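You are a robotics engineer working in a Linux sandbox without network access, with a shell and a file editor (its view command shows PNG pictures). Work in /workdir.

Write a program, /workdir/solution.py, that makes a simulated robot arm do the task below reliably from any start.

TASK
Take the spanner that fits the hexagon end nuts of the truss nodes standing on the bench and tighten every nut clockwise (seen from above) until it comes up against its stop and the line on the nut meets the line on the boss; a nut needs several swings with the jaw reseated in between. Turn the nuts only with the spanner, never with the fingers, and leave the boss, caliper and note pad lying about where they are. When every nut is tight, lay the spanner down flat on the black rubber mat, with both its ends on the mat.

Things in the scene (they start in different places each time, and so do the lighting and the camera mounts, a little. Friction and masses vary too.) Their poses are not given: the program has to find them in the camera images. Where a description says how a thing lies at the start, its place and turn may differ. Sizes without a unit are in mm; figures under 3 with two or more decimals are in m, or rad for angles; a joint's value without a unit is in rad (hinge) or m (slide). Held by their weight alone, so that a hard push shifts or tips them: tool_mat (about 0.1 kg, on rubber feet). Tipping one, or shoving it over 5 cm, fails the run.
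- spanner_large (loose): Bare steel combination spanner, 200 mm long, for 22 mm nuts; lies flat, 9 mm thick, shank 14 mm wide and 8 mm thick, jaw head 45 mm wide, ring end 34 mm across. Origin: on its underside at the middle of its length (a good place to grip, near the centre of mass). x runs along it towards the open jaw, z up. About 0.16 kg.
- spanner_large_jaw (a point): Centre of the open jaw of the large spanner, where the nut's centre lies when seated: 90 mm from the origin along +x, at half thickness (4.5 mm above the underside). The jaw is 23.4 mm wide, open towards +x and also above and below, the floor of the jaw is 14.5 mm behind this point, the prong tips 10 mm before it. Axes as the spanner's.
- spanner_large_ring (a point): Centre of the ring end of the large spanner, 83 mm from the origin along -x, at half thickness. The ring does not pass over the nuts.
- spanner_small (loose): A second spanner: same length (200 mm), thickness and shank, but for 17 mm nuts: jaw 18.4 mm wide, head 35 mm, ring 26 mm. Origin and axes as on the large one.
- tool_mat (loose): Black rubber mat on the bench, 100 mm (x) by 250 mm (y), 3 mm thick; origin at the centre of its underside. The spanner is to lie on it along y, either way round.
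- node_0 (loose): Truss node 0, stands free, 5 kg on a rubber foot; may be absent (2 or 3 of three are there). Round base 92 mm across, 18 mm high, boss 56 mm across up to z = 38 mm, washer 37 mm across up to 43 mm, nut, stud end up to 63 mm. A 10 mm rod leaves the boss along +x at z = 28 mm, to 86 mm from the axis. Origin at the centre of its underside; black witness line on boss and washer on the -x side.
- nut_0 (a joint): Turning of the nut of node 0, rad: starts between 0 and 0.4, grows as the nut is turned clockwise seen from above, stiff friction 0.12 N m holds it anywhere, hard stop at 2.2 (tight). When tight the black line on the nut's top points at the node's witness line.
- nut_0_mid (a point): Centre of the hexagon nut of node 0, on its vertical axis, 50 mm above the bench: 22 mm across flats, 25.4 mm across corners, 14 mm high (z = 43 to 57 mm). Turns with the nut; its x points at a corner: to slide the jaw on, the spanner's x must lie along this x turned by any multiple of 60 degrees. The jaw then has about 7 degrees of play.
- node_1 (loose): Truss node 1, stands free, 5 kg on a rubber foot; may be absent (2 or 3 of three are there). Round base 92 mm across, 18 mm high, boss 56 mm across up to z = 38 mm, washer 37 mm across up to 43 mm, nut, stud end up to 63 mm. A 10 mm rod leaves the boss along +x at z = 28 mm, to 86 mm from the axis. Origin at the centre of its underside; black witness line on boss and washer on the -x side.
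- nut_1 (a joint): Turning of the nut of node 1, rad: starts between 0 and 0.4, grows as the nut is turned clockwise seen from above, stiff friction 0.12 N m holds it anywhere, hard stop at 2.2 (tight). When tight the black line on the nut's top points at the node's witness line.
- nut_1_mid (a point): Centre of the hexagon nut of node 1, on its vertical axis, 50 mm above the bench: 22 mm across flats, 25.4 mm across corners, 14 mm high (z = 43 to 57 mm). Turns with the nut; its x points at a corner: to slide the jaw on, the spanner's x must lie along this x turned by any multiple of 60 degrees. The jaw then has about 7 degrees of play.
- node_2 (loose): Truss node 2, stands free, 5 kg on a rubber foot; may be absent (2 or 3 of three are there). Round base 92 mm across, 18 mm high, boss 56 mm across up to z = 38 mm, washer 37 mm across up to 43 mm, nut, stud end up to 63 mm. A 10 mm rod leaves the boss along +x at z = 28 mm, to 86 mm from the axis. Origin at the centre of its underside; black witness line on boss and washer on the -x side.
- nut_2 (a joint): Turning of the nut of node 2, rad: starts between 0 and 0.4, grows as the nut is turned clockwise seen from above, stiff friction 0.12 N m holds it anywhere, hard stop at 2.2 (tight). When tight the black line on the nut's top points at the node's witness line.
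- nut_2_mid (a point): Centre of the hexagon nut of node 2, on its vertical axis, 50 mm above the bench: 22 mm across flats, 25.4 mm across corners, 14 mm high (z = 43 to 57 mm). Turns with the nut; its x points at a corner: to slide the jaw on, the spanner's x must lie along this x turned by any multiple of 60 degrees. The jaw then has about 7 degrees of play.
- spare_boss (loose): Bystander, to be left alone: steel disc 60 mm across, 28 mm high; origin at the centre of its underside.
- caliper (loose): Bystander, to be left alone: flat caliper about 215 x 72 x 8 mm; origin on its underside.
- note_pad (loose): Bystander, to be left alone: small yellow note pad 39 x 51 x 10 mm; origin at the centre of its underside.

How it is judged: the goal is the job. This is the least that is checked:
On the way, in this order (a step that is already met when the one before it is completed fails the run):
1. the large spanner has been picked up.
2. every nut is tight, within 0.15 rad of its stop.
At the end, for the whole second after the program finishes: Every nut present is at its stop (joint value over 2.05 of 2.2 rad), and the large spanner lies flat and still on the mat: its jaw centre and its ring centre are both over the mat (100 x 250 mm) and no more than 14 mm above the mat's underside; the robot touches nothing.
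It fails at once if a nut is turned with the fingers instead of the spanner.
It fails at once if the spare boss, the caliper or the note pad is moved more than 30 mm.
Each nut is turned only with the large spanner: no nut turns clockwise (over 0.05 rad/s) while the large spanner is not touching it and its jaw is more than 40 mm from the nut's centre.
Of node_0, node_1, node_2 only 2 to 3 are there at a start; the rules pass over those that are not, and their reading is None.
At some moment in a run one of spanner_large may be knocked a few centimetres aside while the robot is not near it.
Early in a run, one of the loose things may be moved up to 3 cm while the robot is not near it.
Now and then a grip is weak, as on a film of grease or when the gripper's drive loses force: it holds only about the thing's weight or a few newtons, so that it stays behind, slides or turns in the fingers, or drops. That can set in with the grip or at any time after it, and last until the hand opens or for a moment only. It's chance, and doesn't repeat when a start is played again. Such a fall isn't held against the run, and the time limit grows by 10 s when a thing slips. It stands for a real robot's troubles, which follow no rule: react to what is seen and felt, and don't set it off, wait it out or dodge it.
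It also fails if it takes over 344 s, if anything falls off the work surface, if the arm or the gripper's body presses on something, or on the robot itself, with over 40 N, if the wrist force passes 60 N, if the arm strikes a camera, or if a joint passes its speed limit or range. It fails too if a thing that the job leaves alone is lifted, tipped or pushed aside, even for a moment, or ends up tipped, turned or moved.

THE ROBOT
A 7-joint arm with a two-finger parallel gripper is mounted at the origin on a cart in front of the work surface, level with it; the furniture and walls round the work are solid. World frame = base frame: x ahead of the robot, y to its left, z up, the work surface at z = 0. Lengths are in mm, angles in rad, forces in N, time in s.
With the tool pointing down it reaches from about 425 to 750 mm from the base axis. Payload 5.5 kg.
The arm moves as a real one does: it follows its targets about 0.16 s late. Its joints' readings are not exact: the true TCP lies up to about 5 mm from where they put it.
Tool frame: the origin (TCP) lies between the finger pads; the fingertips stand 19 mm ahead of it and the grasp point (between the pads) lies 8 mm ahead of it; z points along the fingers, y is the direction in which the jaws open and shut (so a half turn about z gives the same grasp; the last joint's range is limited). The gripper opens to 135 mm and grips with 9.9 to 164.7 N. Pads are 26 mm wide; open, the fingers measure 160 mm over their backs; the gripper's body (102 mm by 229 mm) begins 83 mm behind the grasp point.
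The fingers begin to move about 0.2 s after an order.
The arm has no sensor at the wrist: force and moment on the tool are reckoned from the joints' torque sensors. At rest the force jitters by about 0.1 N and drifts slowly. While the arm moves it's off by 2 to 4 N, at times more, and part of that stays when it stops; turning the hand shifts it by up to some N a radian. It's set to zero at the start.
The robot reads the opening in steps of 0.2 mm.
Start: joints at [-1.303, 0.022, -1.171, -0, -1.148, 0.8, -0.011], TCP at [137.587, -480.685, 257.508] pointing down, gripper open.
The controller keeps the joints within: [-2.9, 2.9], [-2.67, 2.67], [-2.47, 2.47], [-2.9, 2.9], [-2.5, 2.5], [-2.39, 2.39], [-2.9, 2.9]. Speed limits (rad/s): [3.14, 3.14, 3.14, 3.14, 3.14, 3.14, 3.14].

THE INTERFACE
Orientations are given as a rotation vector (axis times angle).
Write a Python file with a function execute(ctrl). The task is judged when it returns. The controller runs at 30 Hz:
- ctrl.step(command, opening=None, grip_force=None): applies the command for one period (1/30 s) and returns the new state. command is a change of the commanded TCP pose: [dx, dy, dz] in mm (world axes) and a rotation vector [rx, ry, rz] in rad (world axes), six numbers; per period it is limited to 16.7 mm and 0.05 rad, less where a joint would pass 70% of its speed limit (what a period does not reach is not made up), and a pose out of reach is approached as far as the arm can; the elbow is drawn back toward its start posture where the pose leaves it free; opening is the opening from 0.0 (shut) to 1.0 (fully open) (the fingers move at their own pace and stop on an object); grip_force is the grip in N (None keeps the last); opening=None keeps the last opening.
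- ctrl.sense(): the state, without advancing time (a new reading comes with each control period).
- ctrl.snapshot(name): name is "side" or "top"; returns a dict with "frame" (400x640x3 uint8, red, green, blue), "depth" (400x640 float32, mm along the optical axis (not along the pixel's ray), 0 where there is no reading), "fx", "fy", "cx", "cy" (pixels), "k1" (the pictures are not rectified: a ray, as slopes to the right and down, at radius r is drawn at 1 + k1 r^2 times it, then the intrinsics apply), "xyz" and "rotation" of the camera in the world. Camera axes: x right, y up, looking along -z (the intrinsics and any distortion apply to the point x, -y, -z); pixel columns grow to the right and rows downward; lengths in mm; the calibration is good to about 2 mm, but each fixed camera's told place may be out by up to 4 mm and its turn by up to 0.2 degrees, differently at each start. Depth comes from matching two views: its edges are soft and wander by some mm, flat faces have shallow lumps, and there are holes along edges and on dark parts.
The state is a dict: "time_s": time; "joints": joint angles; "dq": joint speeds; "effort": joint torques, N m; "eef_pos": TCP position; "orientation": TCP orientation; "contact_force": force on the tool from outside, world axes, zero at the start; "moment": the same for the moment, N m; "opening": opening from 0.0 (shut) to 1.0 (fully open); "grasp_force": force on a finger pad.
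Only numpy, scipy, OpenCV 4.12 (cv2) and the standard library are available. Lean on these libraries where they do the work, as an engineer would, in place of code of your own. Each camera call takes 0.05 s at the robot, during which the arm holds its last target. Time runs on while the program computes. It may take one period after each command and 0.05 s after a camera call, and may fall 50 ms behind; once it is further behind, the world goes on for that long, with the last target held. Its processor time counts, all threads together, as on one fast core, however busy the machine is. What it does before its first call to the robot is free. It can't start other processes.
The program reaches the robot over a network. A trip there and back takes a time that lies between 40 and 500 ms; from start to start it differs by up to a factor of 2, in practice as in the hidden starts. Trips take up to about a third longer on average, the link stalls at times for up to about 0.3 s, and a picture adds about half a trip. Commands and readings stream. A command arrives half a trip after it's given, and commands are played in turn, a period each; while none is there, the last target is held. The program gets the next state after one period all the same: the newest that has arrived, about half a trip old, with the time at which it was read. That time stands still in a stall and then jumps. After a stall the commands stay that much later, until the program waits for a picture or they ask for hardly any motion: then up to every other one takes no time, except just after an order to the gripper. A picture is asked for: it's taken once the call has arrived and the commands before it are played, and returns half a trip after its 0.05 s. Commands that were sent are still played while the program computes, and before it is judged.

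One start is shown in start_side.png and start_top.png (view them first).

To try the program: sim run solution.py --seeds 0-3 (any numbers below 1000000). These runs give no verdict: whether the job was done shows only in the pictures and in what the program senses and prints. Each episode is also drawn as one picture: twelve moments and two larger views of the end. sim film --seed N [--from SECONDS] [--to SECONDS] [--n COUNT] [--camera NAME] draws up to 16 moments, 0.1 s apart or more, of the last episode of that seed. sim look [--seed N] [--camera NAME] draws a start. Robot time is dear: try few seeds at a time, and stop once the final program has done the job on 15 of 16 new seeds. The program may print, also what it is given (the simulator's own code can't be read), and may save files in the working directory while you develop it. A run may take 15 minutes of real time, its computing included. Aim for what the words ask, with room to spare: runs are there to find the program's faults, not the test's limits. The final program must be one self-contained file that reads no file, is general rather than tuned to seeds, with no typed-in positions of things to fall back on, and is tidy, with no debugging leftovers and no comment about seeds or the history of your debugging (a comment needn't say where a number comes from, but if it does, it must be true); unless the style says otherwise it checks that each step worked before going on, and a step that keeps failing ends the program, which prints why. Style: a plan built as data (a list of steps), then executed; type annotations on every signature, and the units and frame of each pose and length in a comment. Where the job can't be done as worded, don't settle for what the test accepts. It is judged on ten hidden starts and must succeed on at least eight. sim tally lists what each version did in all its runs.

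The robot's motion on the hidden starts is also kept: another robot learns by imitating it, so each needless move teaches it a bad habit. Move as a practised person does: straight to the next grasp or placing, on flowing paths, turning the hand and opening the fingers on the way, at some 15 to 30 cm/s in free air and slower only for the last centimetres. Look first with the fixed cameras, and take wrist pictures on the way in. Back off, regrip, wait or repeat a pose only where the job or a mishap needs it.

View /workdir/start_side.png

View /workdir/start_top.png

```bash
cd /workdir; ls -la; sim --help; sim run --help; nproc; python3 -c "import sys;print(sys.version)"; pip list 2>/dev/null
```

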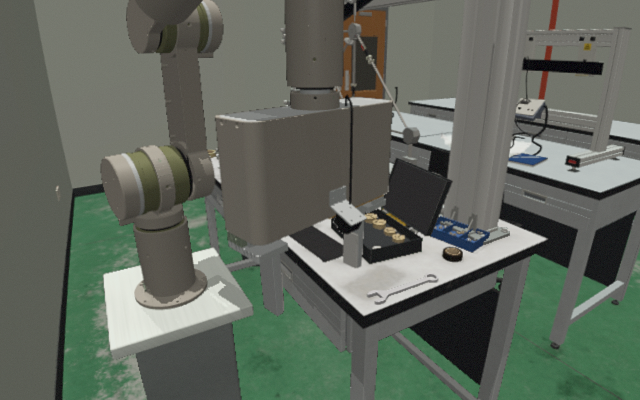

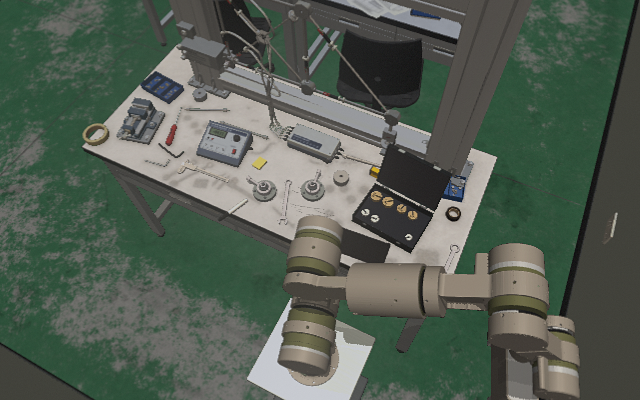

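```text
total 768
drwxr-xr-x  3 agent agent   4096 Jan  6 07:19 .
drwxr-xr-x 23 root  root    4096 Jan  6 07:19 ..
drwxr-xr-x  2 agent agent   4096 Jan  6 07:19 pics
-rw-r--r--  1 agent agent 367396 Jan  1  1970 start_side.png
-rw-r--r--  1 agent agent 404734 Jan  1  1970 start_top.png
usage: sim [-h] {run,look,film,tally} ...

positional arguments:
  {run,look,film,tally}

options:
  -h, --help            show this help message and exit
usage: sim run [-h] [--seeds SEEDS] [--film] program

positional arguments:
  program

options:
  -h, --help     show this help message and exit
  --seeds SEEDS
  --film
4
3.13.15 (main, Aug  5 2026, 12:25:43) [GCC 15.3.0]
```

```bash
cd /workdir; sim look --help; sim film --help; sim tally; ls pics
cat > grab.py <<'E'
import numpy as np, pickle, time, os
def execute(ctrl):
    s=ctrl.sense(); print(s)
    out={'s':s}
    for n in ('top','side'):
        out[n]=[ctrl.snapshot(n) for i in range(3)]
        print(n,{k:v for k,v in out[n][0].items() if k not in('frame','depth')}, ctrl.sense()['time_s'])
    os.makedirs('data',exist_ok=True)
    k=len(os.listdir('data'))
    pickle.dump(out,open('data/g_%d.pkl'%int(time.time()*1000),'wb'))
E
time sim run grab.py --seeds 0-3; ls data pics
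```

```text
usage: sim look [-h] [--seed SEED] [--camera CAMERA]

options:
  -h, --help       show this help message and exit
  --seed SEED
  --camera CAMERA
usage: sim film [-h] [--seed SEED] [--from START] [--to STOP] [--n N]
                [--camera CAMERA]

options:
  -h, --help       show this help message and exit
  --seed SEED
  --from START
  --to STOP
  --n N
  --camera CAMERA
no runs yet
seed 0: ran (2.68 s)
  peaks (forces smoothed over 0.04 s; joint_speed as a share of its limit): {'wrist_N': 0.05, 'joint_speed': 0.0}
  printed:
    {'time_s': 0.0, 'joints': array([-1.30340607e+00,  2.29745739e-02, -1.17155632e+00,  7.79656619e-05,
           -1.14815139e+00,  8.00186234e-01, -1.13886420e-02]), 'dq': array([-1.08405353e-03, -5.30308501e-04, -8.35386850e-04,  6.81754040e-05,
            1.21353348e-03,  2.69599993e-03,  3.04911370e-04]), 'effort': array([-1.06870055e-02, -4.03373843e+01,  4.71282102e+01, -2.26084016e+00,
            4.11518936e+00, -2.84840040e-02,  1.03932774e-02]), 'eef_pos': array([ 137.53778262, -480.37248804,  256.97135398]), 'orientation': array([-1.89063448e+00, -2.50779534e+00, -1.31436825e-03]), 'contact_force': array([0., 0., 0.]), 'moment': array([-0.00161771, -0.0010464 , -0.0024333 ]), 'grasp_force': 0.0, 'opening': 1.000547499260136}
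    top {'fx': 476.77018694478556, 'fy': 476.77018694478556, 'cx': 324.70803966068473, 'cy': 196.54603578475312, 'k1': -0.0051650539838459745, 'xyz': array([-276.70721579, -199.25029028, 1569.39137941]), 'rotation': array([ 0.49859727, -0.30180696, -1.04763958])} 0.6333
    side {'fx': 387.2266887648151, 'fy': 387.2266887648151, 'cx': 317.34591656011884, 'cy': 195.25031833227308, 'k1': -0.07396124538337302, 'xyz': array([ -87.5295784 , -847.77805299,  521.75291979]), 'rotation': array([ 1.18875252, -0.3082746 , -0.48118022])} 1.3083
seed 1: ran (2.69 s)
  peaks (forces smoothed over 0.04 s; joint_speed as a share of its limit): {'wrist_N': 0.05, 'joint_speed': 0.0}
  printed:
    {'time_s': 0.0, 'joints': array([-1.30339871e+00,  2.29813140e-02, -1.17156657e+00,  7.06449938e-05,
           -1.14814931e+00,  8.00205687e-01, -1.14031788e-02]), 'dq': array([-0.00092099, -0.00011618,  0.00129212,  0.00103286,  0.00135351,
            0.00184956,  0.00062439]), 'effort': array([-9.18135843e-03, -4.03261809e+01,  4.71335961e+01, -2.24750371e+00,
            4.12516925e+00, -2.41810966e-02,  1.02178616e-02]), 'eef_pos': array([ 137.53511237, -480.3624877 ,  256.96325348]), 'orientation': array([-1.89059152e+00, -2.50778844e+00, -1.33888149e-03]), 'contact_force': array([0., 0., 0.]), 'moment': array([ 0.0024012 , -0.00549384,  0.00162541]), 'grasp_force': 0.0, 'opening': 1.000547499260136}
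    top {'fx': 476.77018694478556, 'fy': 476.77018694478556, 'cx': 324.70803966068473, 'cy': 196.54603578475312, 'k1': -0.0051650539838459745, 'xyz': array([-274.45743271, -210.69585348, 1566.49561639]), 'rotation': array([ 0.49071311, -0.28349173, -1.06751709])} 0.65
    side {'fx': 387.2266887648151, 'fy': 387.2266887648151, 'cx': 317.34591656011884, 'cy': 195.25031833227308, 'k1': -0.07396124538337302, 'xyz': array([ -70.00307037, -842.57854954,  544.71513286]), 'rotation': array([ 1.15445882, -0.30206191, -0.46804501])} 1.3417
seed 2: ran (2.89 s)
  peaks (forces smoothed over 0.04 s; joint_speed as a share of its limit): {'wrist_N': 0.05, 'joint_speed': 0.0}
  printed:
    {'time_s': 0.0, 'joints': array([-1.30338881e+00,  2.29815658e-02, -1.17156184e+00,  7.72798283e-05,
           -1.14815731e+00,  8.00211588e-01, -1.13982775e-02]), 'dq': array([ 0.0007262 ,  0.00032874,  0.00075641, -0.00074478,  0.00121585,
            0.00128058,  0.00027969]), 'effort': array([-1.08891199e-02, -4.03364644e+01,  4.71168517e+01, -2.26096236e+00,
            4.11825866e+00, -2.77236422e-02, -1.72501860e-03]), 'eef_pos': array([ 137.54179218, -480.35577786,  256.96458487]), 'orientation': array([-1.89057996e+00, -2.50779251e+00, -1.35557860e-03]), 'contact_force': array([0., 0., 0.]), 'moment': array([ 0.00060473,  0.00315494, -0.0017183 ]), 'grasp_force': 0.0, 'opening': 1.000547499260136}
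    top {'fx': 476.77018694478556, 'fy': 476.77018694478556, 'cx': 324.70803966068473, 'cy': 196.54603578475312, 'k1': -0.0051650539838459745, 'xyz': array([-289.93879455, -217.26395759, 1593.13008888]), 'rotation': array([ 0.50014618, -0.28795093, -1.07544862])} 0.7667
    side {'fx': 387.2266887648151, 'fy': 387.2266887648151, 'cx': 317.34591656011884, 'cy': 195.25031833227308, 'k1': -0.07396124538337302, 'xyz': array([ -65.47730072, -848.86329756,  539.44846948]), 'rotation': array([ 1.19215309, -0.30050871, -0.46515385])} 1.5167
seed 3: ran (2.5 s)
  peaks (forces smoothed over 0.04 s; joint_speed as a share of its limit): {'wrist_N': 0.05, 'joint_speed': 0.0}
  printed:
    {'time_s': 0.0, 'joints': array([-1.30339595e+00,  2.29802425e-02, -1.17156919e+00,  7.64440335e-05,
           -1.14813941e+00,  8.00201812e-01, -1.13959584e-02]), 'dq': array([ 0.00014412,  0.00054882, -0.00013193, -0.00048515,  0.0006756 ,
            0.00032463,  0.00013427]), 'effort': array([ 4.85296010e-04, -4.03316801e+01,  4.71227009e+01, -2.27119393e+00,
            4.11796740e+00, -2.12208822e-02,  1.25560683e-02]), 'eef_pos': array([ 137.54067096, -480.3667311 ,  256.96338012]), 'orientation': array([-1.89060224e+00, -2.50779660e+00, -1.33384692e-03]), 'contact_force': array([0., 0., 0.]), 'moment': array([-0.00159811, -0.00222165, -0.0033973 ]), 'grasp_force': 0.0, 'opening': 1.000547499260136}
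    top {'fx': 476.77018694478556, 'fy': 476.77018694478556, 'cx': 324.70803966068473, 'cy': 196.54603578475312, 'k1': -0.0051650539838459745, 'xyz': array([-274.45576473, -217.81458808, 1588.46891145]), 'rotation': array([ 0.49374207, -0.28650518, -1.04494749])} 0.5417
    side {'fx': 387.2266887648151, 'fy': 387.2266887648151, 'cx': 317.34591656011884, 'cy': 195.25031833227308, 'k1': -0.07396124538337302, 'xyz': array([ -87.87093501, -852.21306928,  535.79569059]), 'rotation': array([ 1.16497032, -0.33309454, -0.43554352])} 1.15
4 run
data:
g_1799219985402.pkl
g_1799219985482.pkl
g_1799219985668.pkl
g_1799219985762.pkl

pics:

real	0m9.409s
user	0m0.020s
sys	0m0.008s
```

```bash
cd /workdir; ls . ; cat > ortho.py <<'E'
import numpy as np, pickle, glob, cv2
from scipy.spatial.transform import Rotation as R
def proj(c,P):
    q=(P-c['xyz'])@R.from_rotvec(c['rotation']).as_matrix()
    x=q[...,0]/-q[...,2]; y=-q[...,1]/-q[...,2]
    f=1+c['k1']*(x*x+y*y)
    return c['fx']*x*f+c['cx'], c['fy']*y*f+c['cy']
def cloud(c,d=None):
    if d is None: d=c['depth']
    v,u=np.mgrid[:400,:640]
    xd=(u-c['cx'])/c['fx']; yd=(v-c['cy'])/c['fy']
    x,y=xd,yd
    for i in range(8):
        f=1+c['k1']*(x*x+y*y); x=xd/f;y=yd/f
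    return np.stack([x*d,-y*d,-d],-1)@R.from_rotvec(c['rotation']).as_matrix().T+c['xyz']
def ortho(c,img,z=0,x0=330,x1=850,y0=-500,y1=500,s=1):
    X,Y=np.meshgrid(np.arange(x1,x0,-s),np.arange(y1,y0,-s),indexing='ij')
    u,v=proj(c,np.stack([X,Y,X*0+z],-1))
    return cv2.remap(img,u.astype('f4'),v.astype('f4'),cv2.INTER_CUBIC)
if __name__=='__main__':
  ims=[]
  for f in sorted(glob.glob('data/g_*')):
    d=pickle.load(open(f,'rb')); c=d['top'][0]
    a=ortho(c,c['frame'])[...,::-1]
    z=cloud(c)[...,2]; z[c['depth']==0]=-20
    b=cv2.applyColorMap(np.clip((ortho(c,z.astype('f4'))+20)*3,0,255).astype('u1'),cv2.COLORMAP_TURBO)
    ims.append(np.hstack([a,b]))
    print(np.abs(d['top'][0]['frame'].astype(int)-d['top'][1]['frame']).mean(), np.median(np.abs(d['top'][0]['depth']-d['top'][1]['depth'])))
  cv2.imwrite('pics/o.png',np.vstack(ims[:2]));cv2.imwrite('pics/o2.png',np.vstack(ims[2:]))
E
python3 ortho.py
```

View /workdir/pics/o.png

View /workdir/pics/o2.png

```text
data
grab.py
pics
start_side.png
start_top.png
0.9321692708333333 7.197235
0.964 7.297119
0.94304296875 7.401123
0.94490625 7.346985
```

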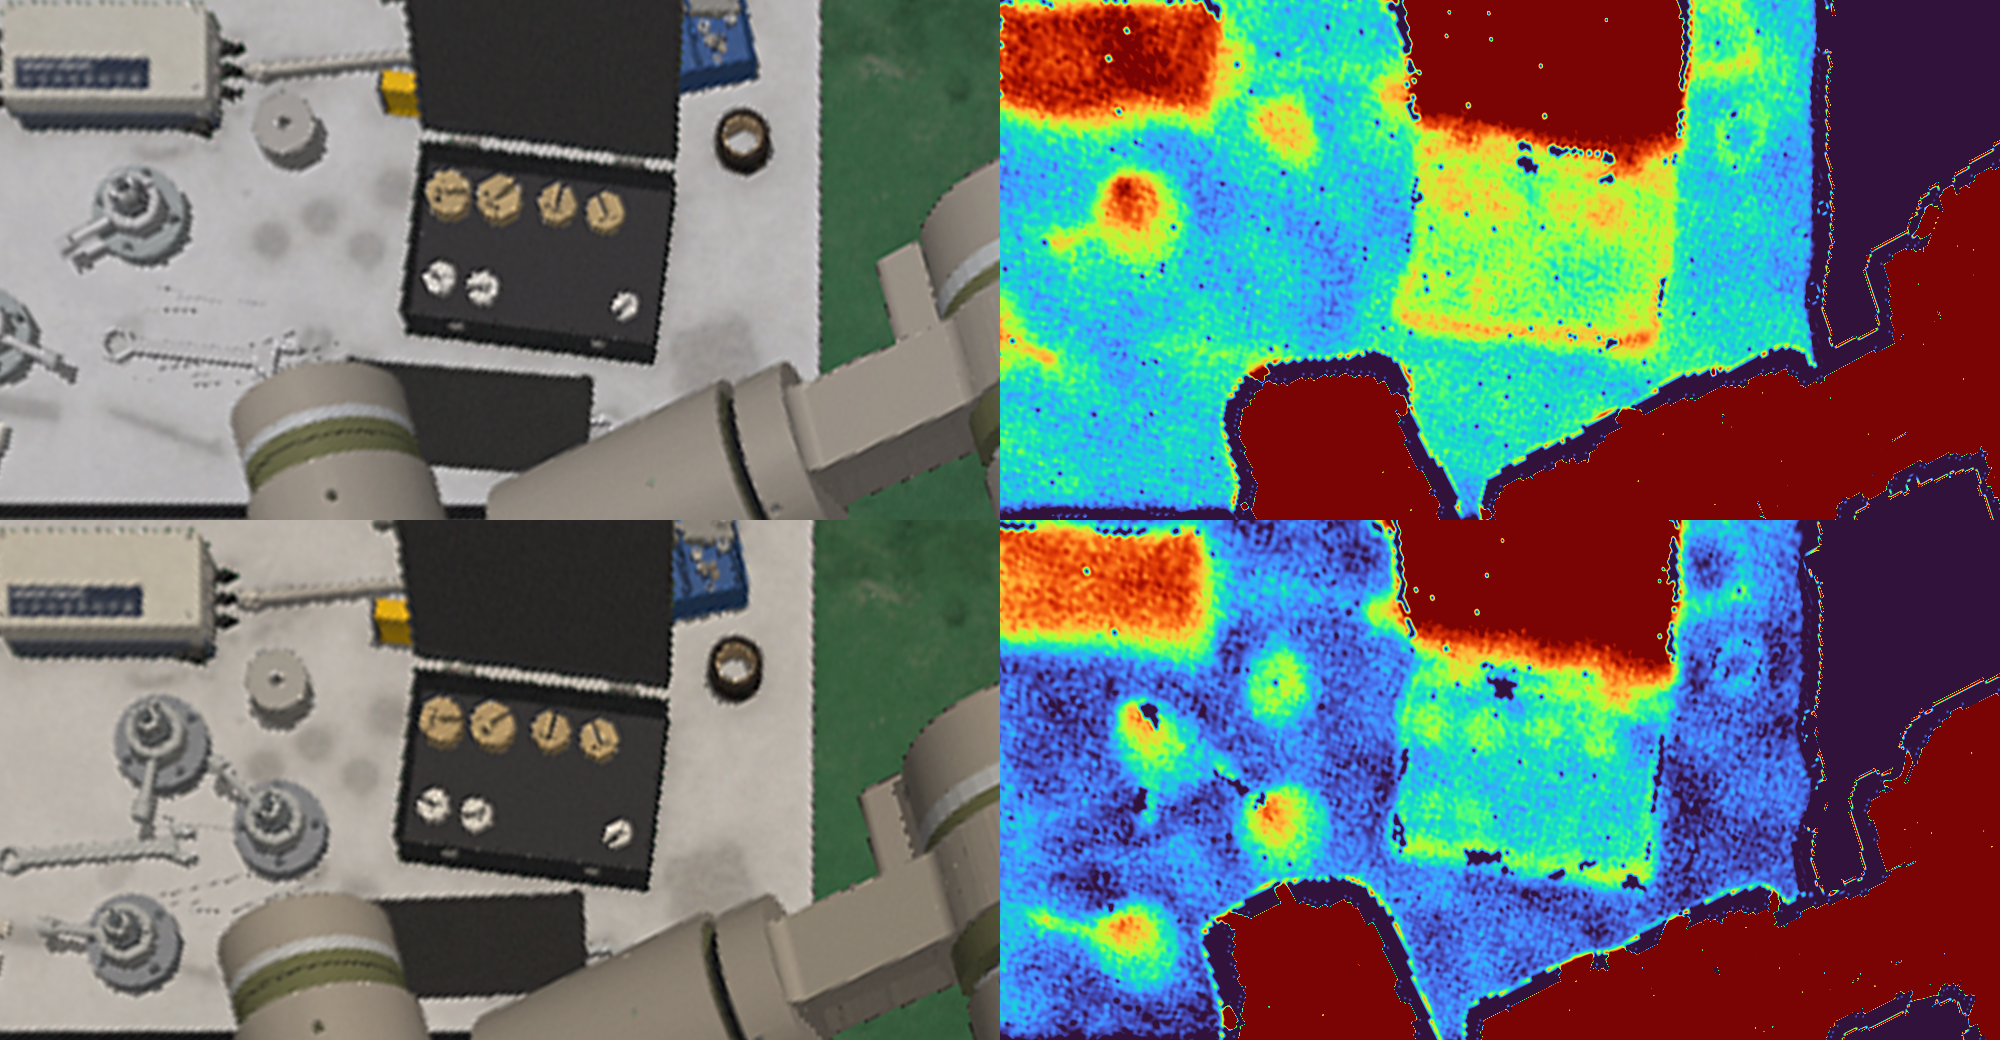

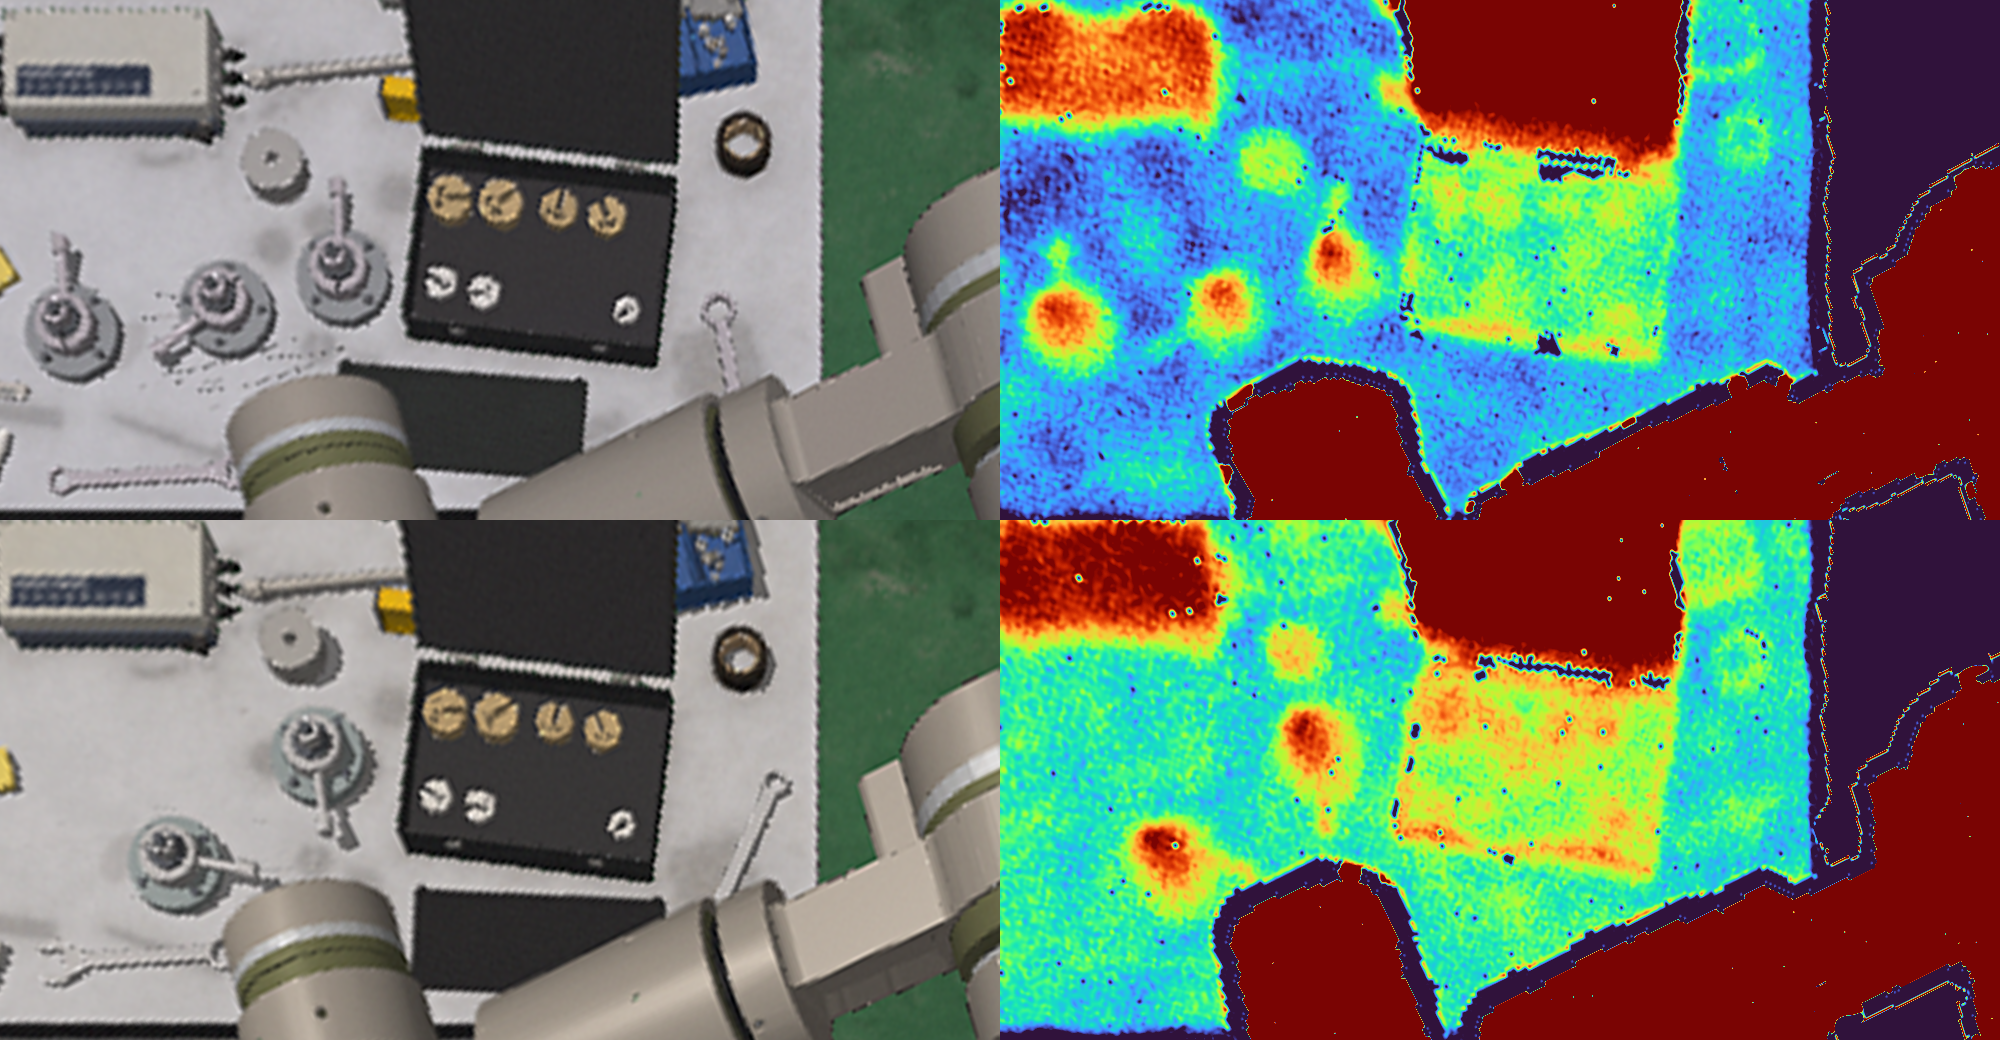

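```bash
cd /workdir; sim run grab.py --seeds 4-15 >/dev/null; cat > v.py <<'E'
from ortho import *
ims=[]
for f in sorted(glob.glob('data/g_*')):
    d=pickle.load(open(f,'rb')); c=d['top'][0]
    ims.append(ortho(c,c['frame'],x0=300,x1=850,y0=-400,y1=900,s=1.35)[...,::-1])
for k in range(2):
  cv2.imwrite('pics/o%d.png'%k,np.vstack([np.hstack(ims[8*k+i:8*k+i+2]) for i in range(0,8,2)]))
E
python3 v.py; sim look --seed 1 --camera side; ls pics .
```

View /workdir/pics/o0.png

View /workdir/pics/o1.png

```text
picture: /workdir/pics/look_1.png
.:
data
grab.py
ortho.py
pics
start_side.png
start_top.png
v.py

pics:
look_1.png
o.png
o0.png
o1.png
o2.png
```

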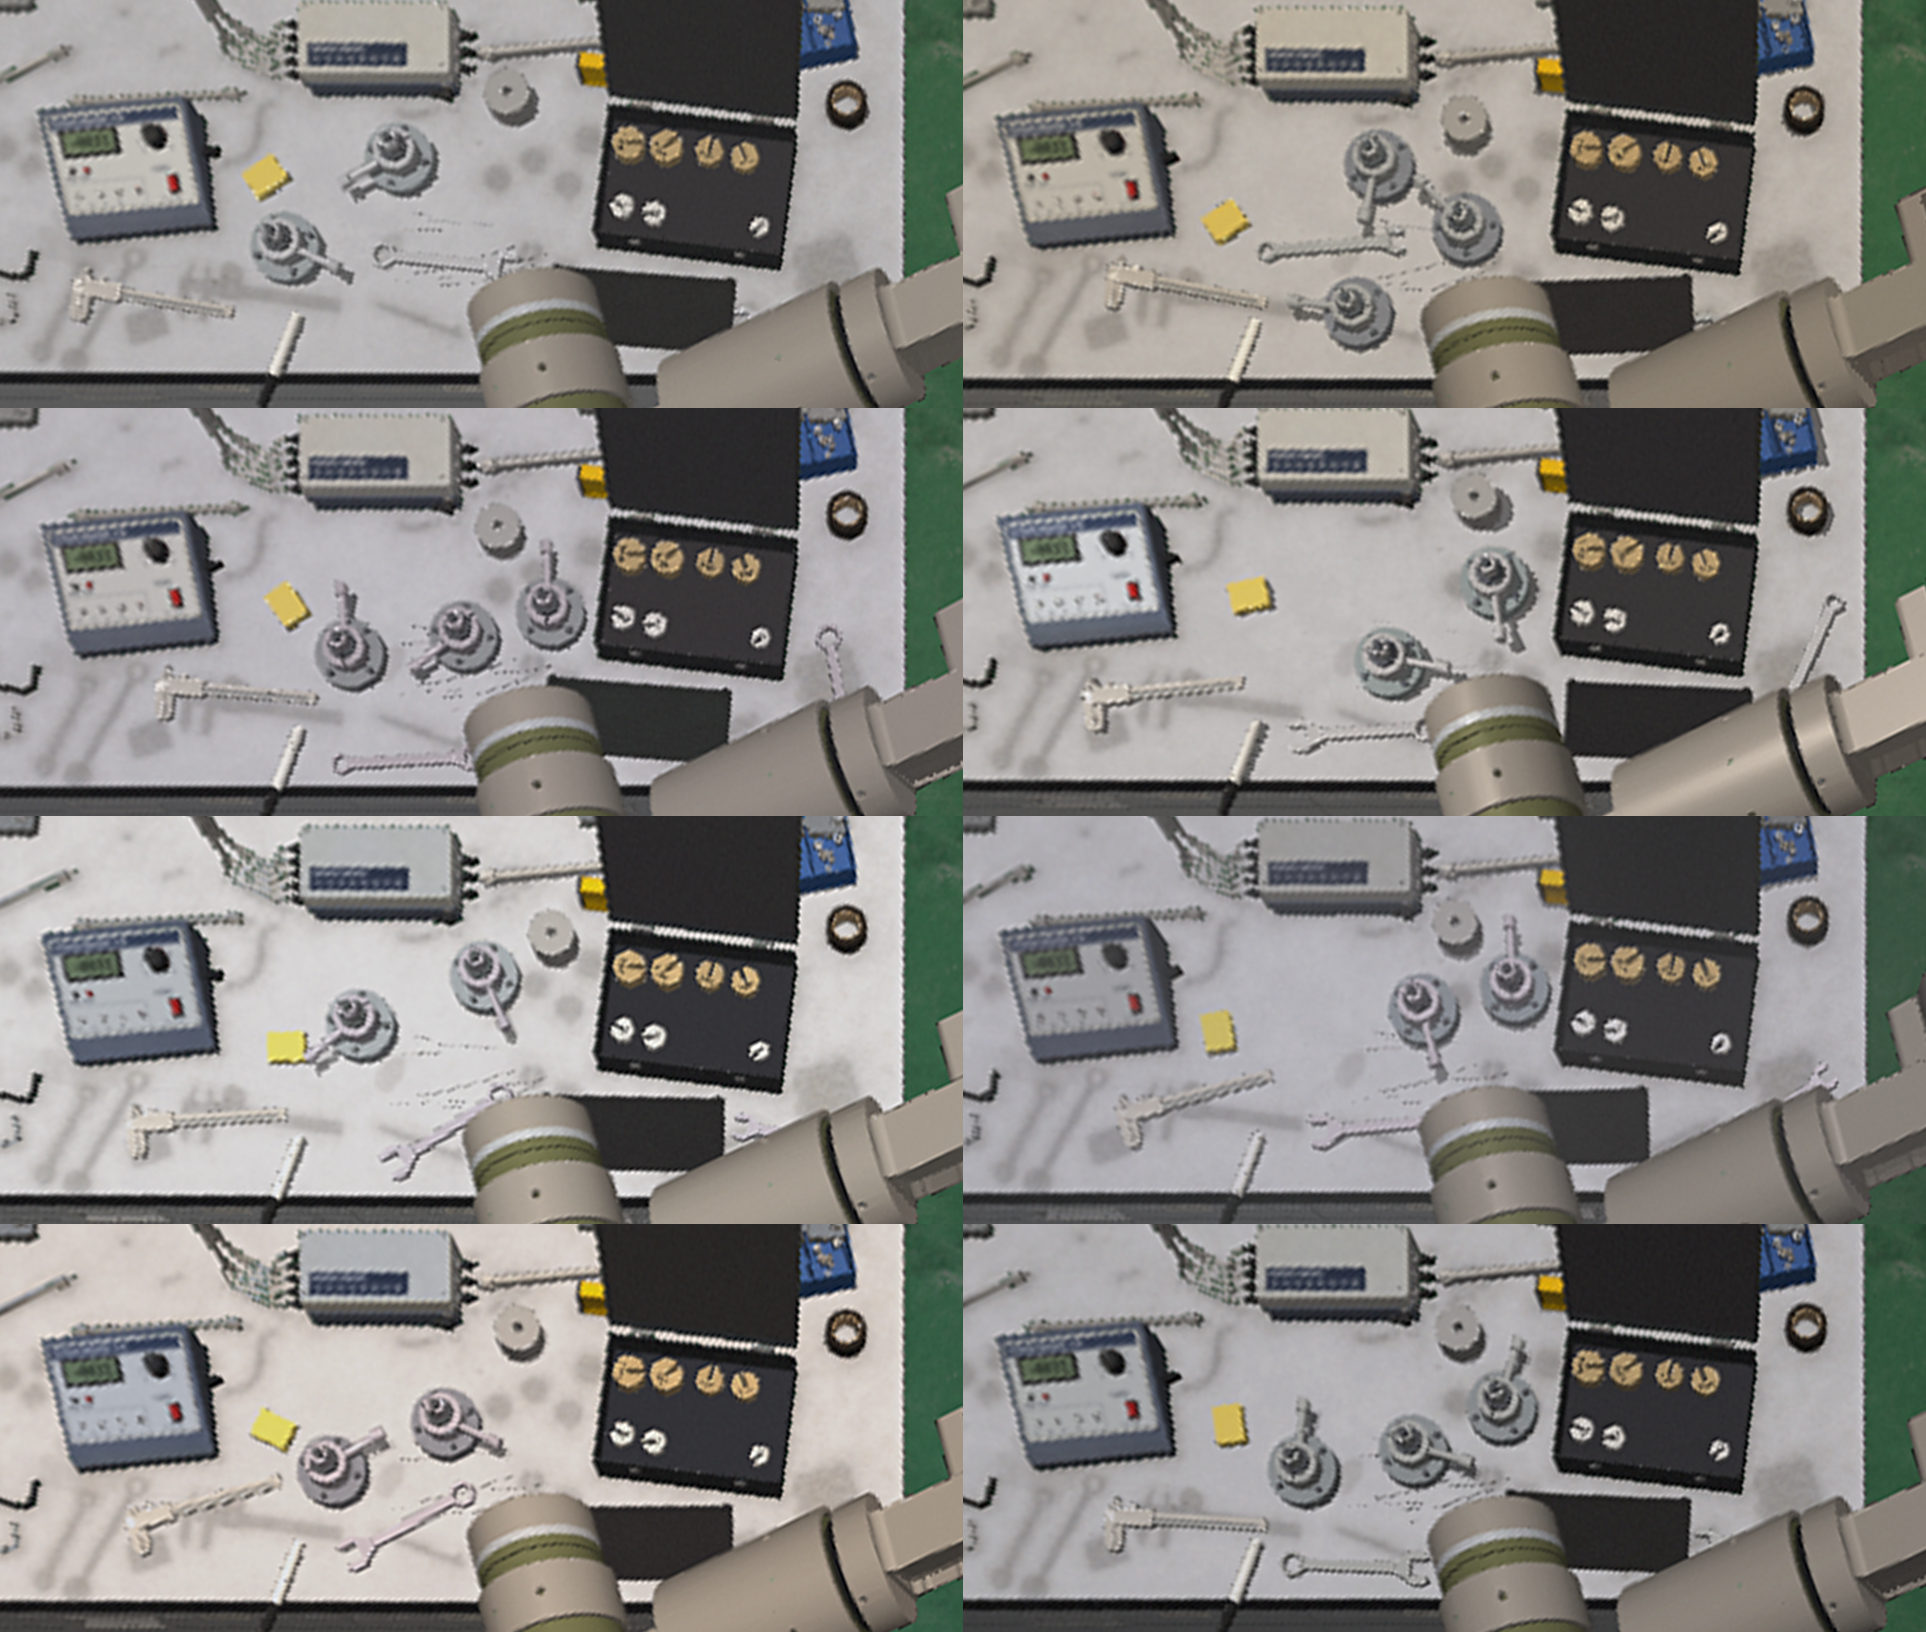

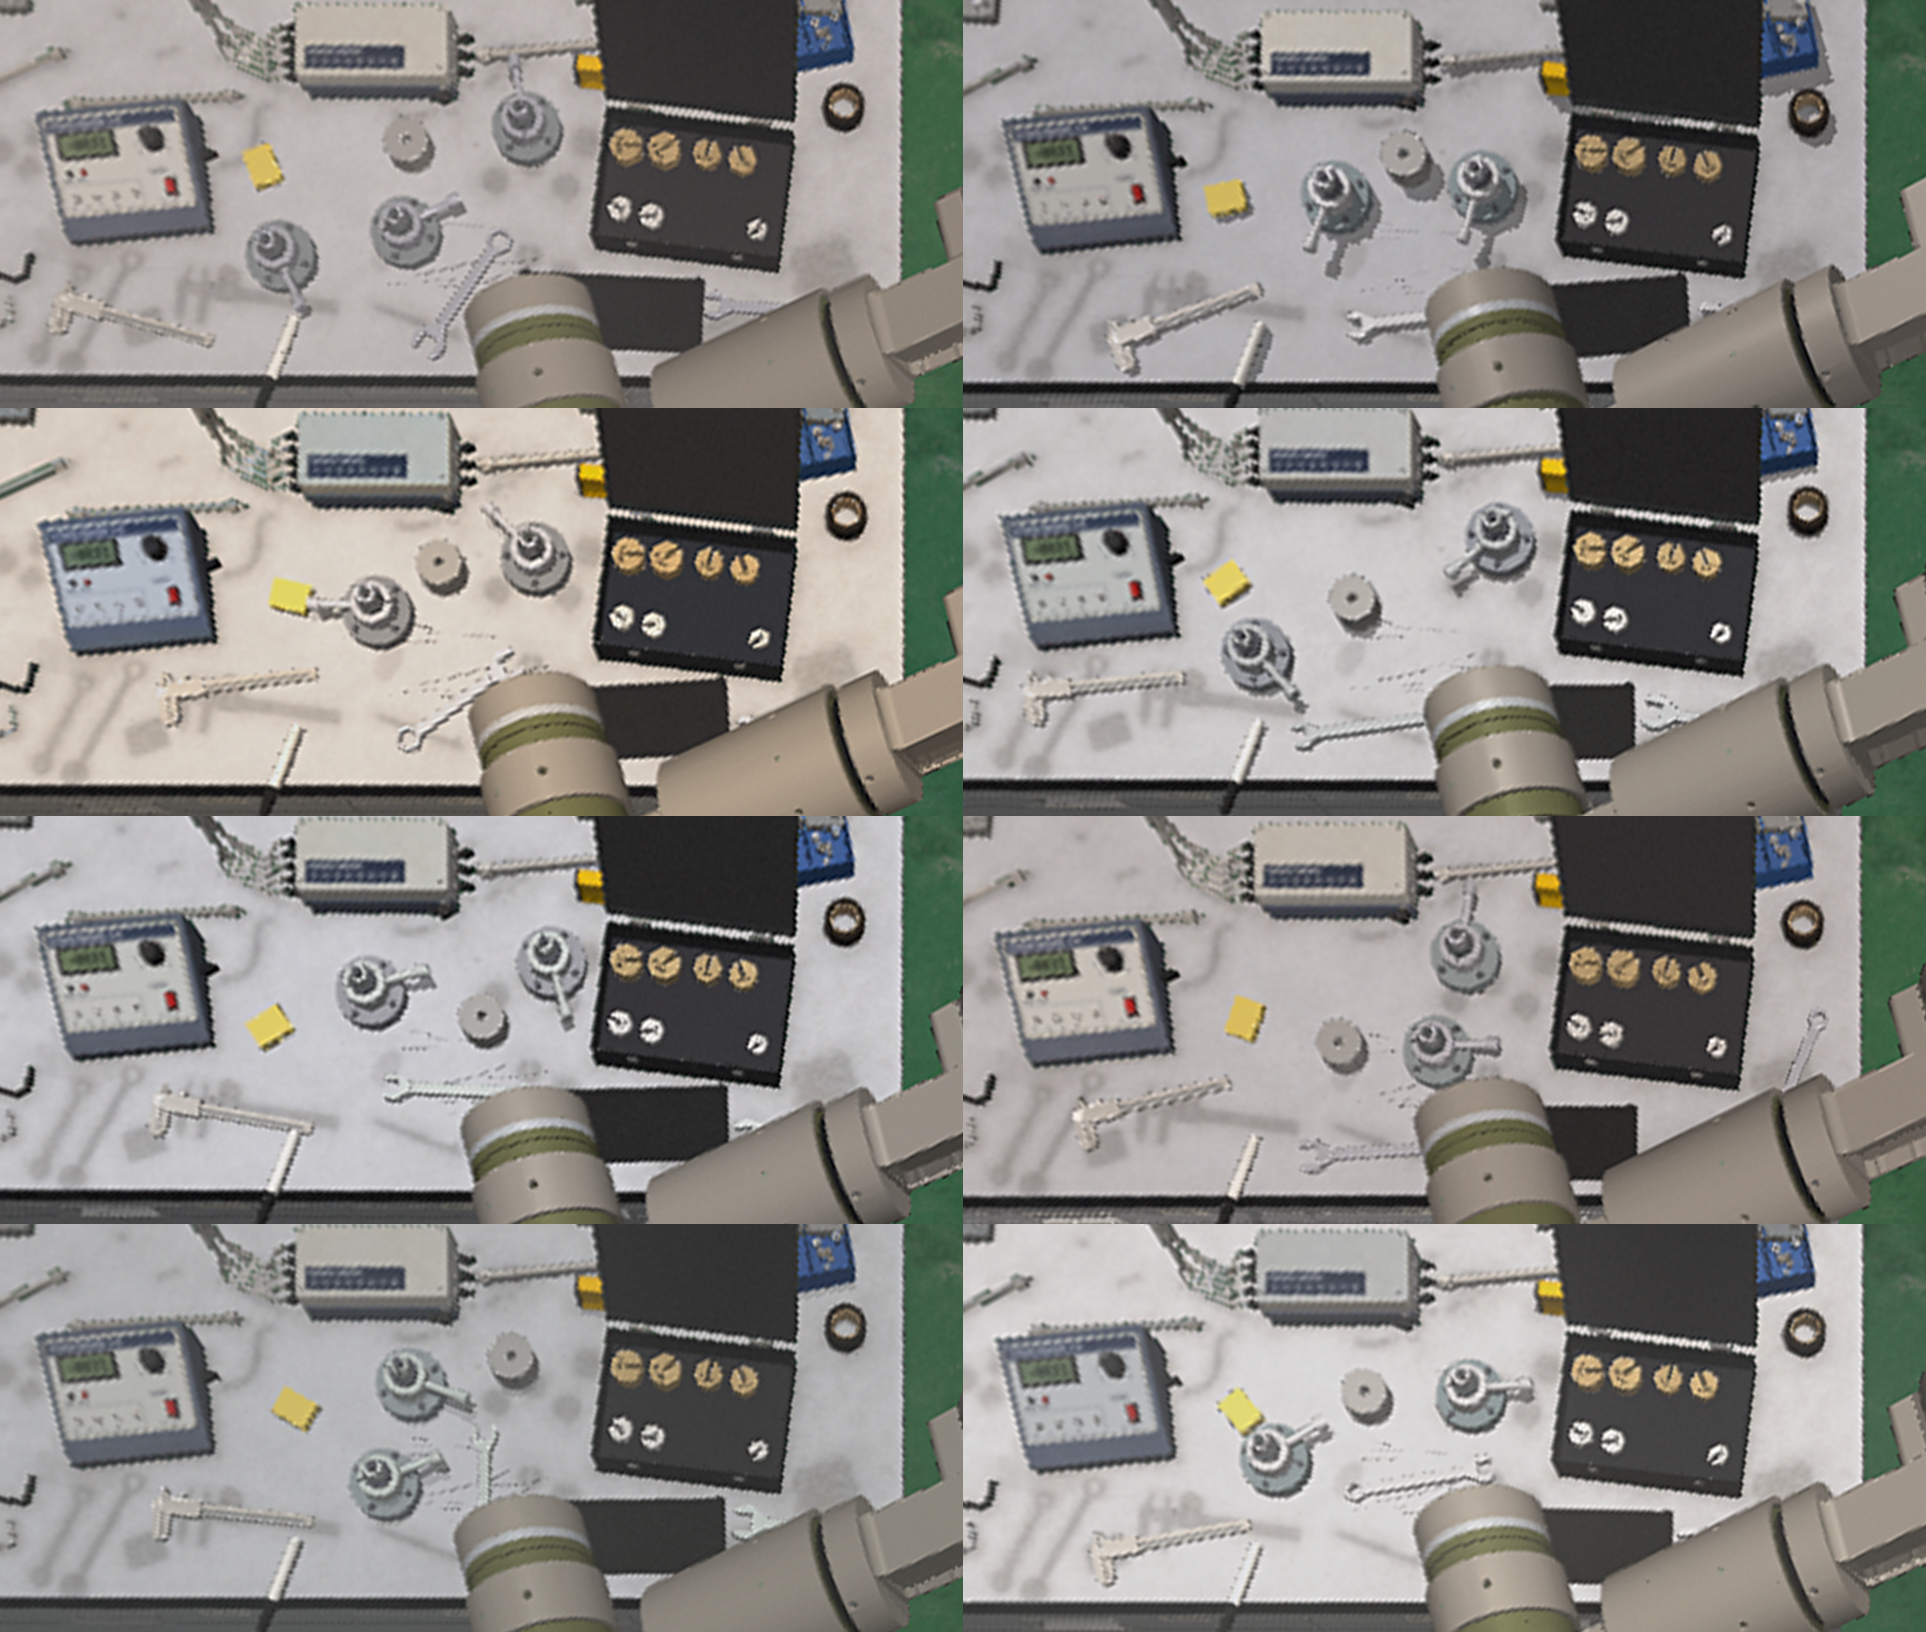

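```bash
cd /workdir; mkdir -p logs; cat > exp1.py <<'E'
import numpy as np, pickle, time
from scipy.spatial.transform import Rotation as R
def execute(ctrl):
    s=ctrl.sense(); log=[]; pics=[]
    def down(y): return R.from_euler('z',y)*R.from_euler('x',np.pi)
    cur=[s['eef_pos'].copy(),R.from_rotvec(s['orientation'])]
    yaw=[np.arctan2(*cur[1].as_matrix()[1::-1,0])]; print(yaw)
    def go(p,y,T):
        p0=cur[0].copy(); y0=yaw[0]; n=int(T*30)
        for i in range(1,n+16):
            t=min(i/n,1); a=t**3*(10-15*t+6*t*t)
            pp=p0+(np.array(p)-p0)*a; yy=y0+(y-y0)*a; r=down(yy)
            s=ctrl.step(np.r_[pp-cur[0],(r*cur[1].inv()).as_rotvec()],opening=0.3); cur[:]=pp,r; yaw[0]=yy
            log.append((pp,yy,s))
        pics.append((ctrl.snapshot('top'),ctrl.snapshot('side'),ctrl.sense()))
    y=yaw[0]
    go([137,-480,420],y,1.5)
    go([250,-330,330],y,1.5)
    go([400,-330,260],y,1.5)
    go([450,-150,250],y+1,1.5)
    go([450,100,200],y+2,2)
    go([450,300,150],y+1,2)
    go([560,250,150],y,2)
    go([430,250,150],y-1,2)
    pickle.dump((log,pics),open('logs/e1.pkl','wb'))
E
sim run exp1.py --seeds 4; python3 - <<'E'
import pickle,cv2,numpy as np
log,pics=pickle.load(open('logs/e1.pkl','rb'))
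for p in pics: print(p[2]['time_s'],p[2]['joints'].round(2),p[2]['eef_pos'].round(1),p[2]['contact_force'].round(1),p[2]['moment'].round(2))
cv2.imwrite('pics/a.png',np.vstack([np.hstack([np.hstack([p[0]['frame'][50:,100:560],p[1]['frame'][50:,100:560]]) for p in pics[i:i+2]]) for i in range(0,8,2)])[...,::-1])
E
ls pics
```

View /workdir/pics/a.png

```text
seed 4: ran (23.82 s)
  peaks (forces smoothed over 0.04 s; joint_speed as a share of its limit): {'wrist_N': 1.1, 'joint_speed': 0.4}
  printed:
    [np.float64(1.8496379577059074)]
seed 4 drawn, picture: /workdir/pics/film_17_4.png
1 run
2.5333 [-1.3   0.16 -0.7   0.   -1.08  1.2  -0.01] [ 137.6 -480.7  421.1] [ 0.2  1.5 -1.7] [0.29 0.06 0.08]
5.0667 [-0.94 -0.16 -1.17  0.   -1.26  0.87  0.36] [ 250.2 -330.   330.4] [ 0.8 -0.4  0.6] [-0.08 -0.16  0.01]
7.5917 [-0.7   0.07 -1.12 -0.   -1.12  0.83  0.59] [ 400.  -330.7  260.6] [1.4 0.5 0.6] [ 0.06 -0.24  0.08]
10.15 [-0.33 -0.05 -1.25  0.   -1.18  0.76 -0.04] [ 450.1 -150.3  250.5] [ 4.3 -2.4  0.3] [-0.38 -0.65 -0.22]
13.1917 [ 0.2  -0.1  -1.4   0.   -1.19  0.66 -0.5 ] [450.1  99.5 200.5] [4.3 0.4 1.2] [ 0.09 -0.66 -0.24]
16.2417 [ 0.58  0.12 -1.3  -0.   -1.06  0.66  0.87] [450.1 299.9 150.5] [ 2.  -0.5 -0.5] [-0.11 -0.24 -0.07]
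19.3667 [ 0.41  0.32 -1.08 -0.   -0.97  0.76  1.7 ] [560.2 249.4 150.6] [-0.9  1.   0.7] [0.12 0.13 0.01]
22.4417 [ 0.52  0.   -1.41 -0.   -1.12  0.61  2.81] [430.1 249.5 150.6] [2.5 3.  1. ] [ 0.38 -0.39  0.13]
a.png
film_17_4.png
look_1.png
o.png
o0.png
o1.png
o2.png
```

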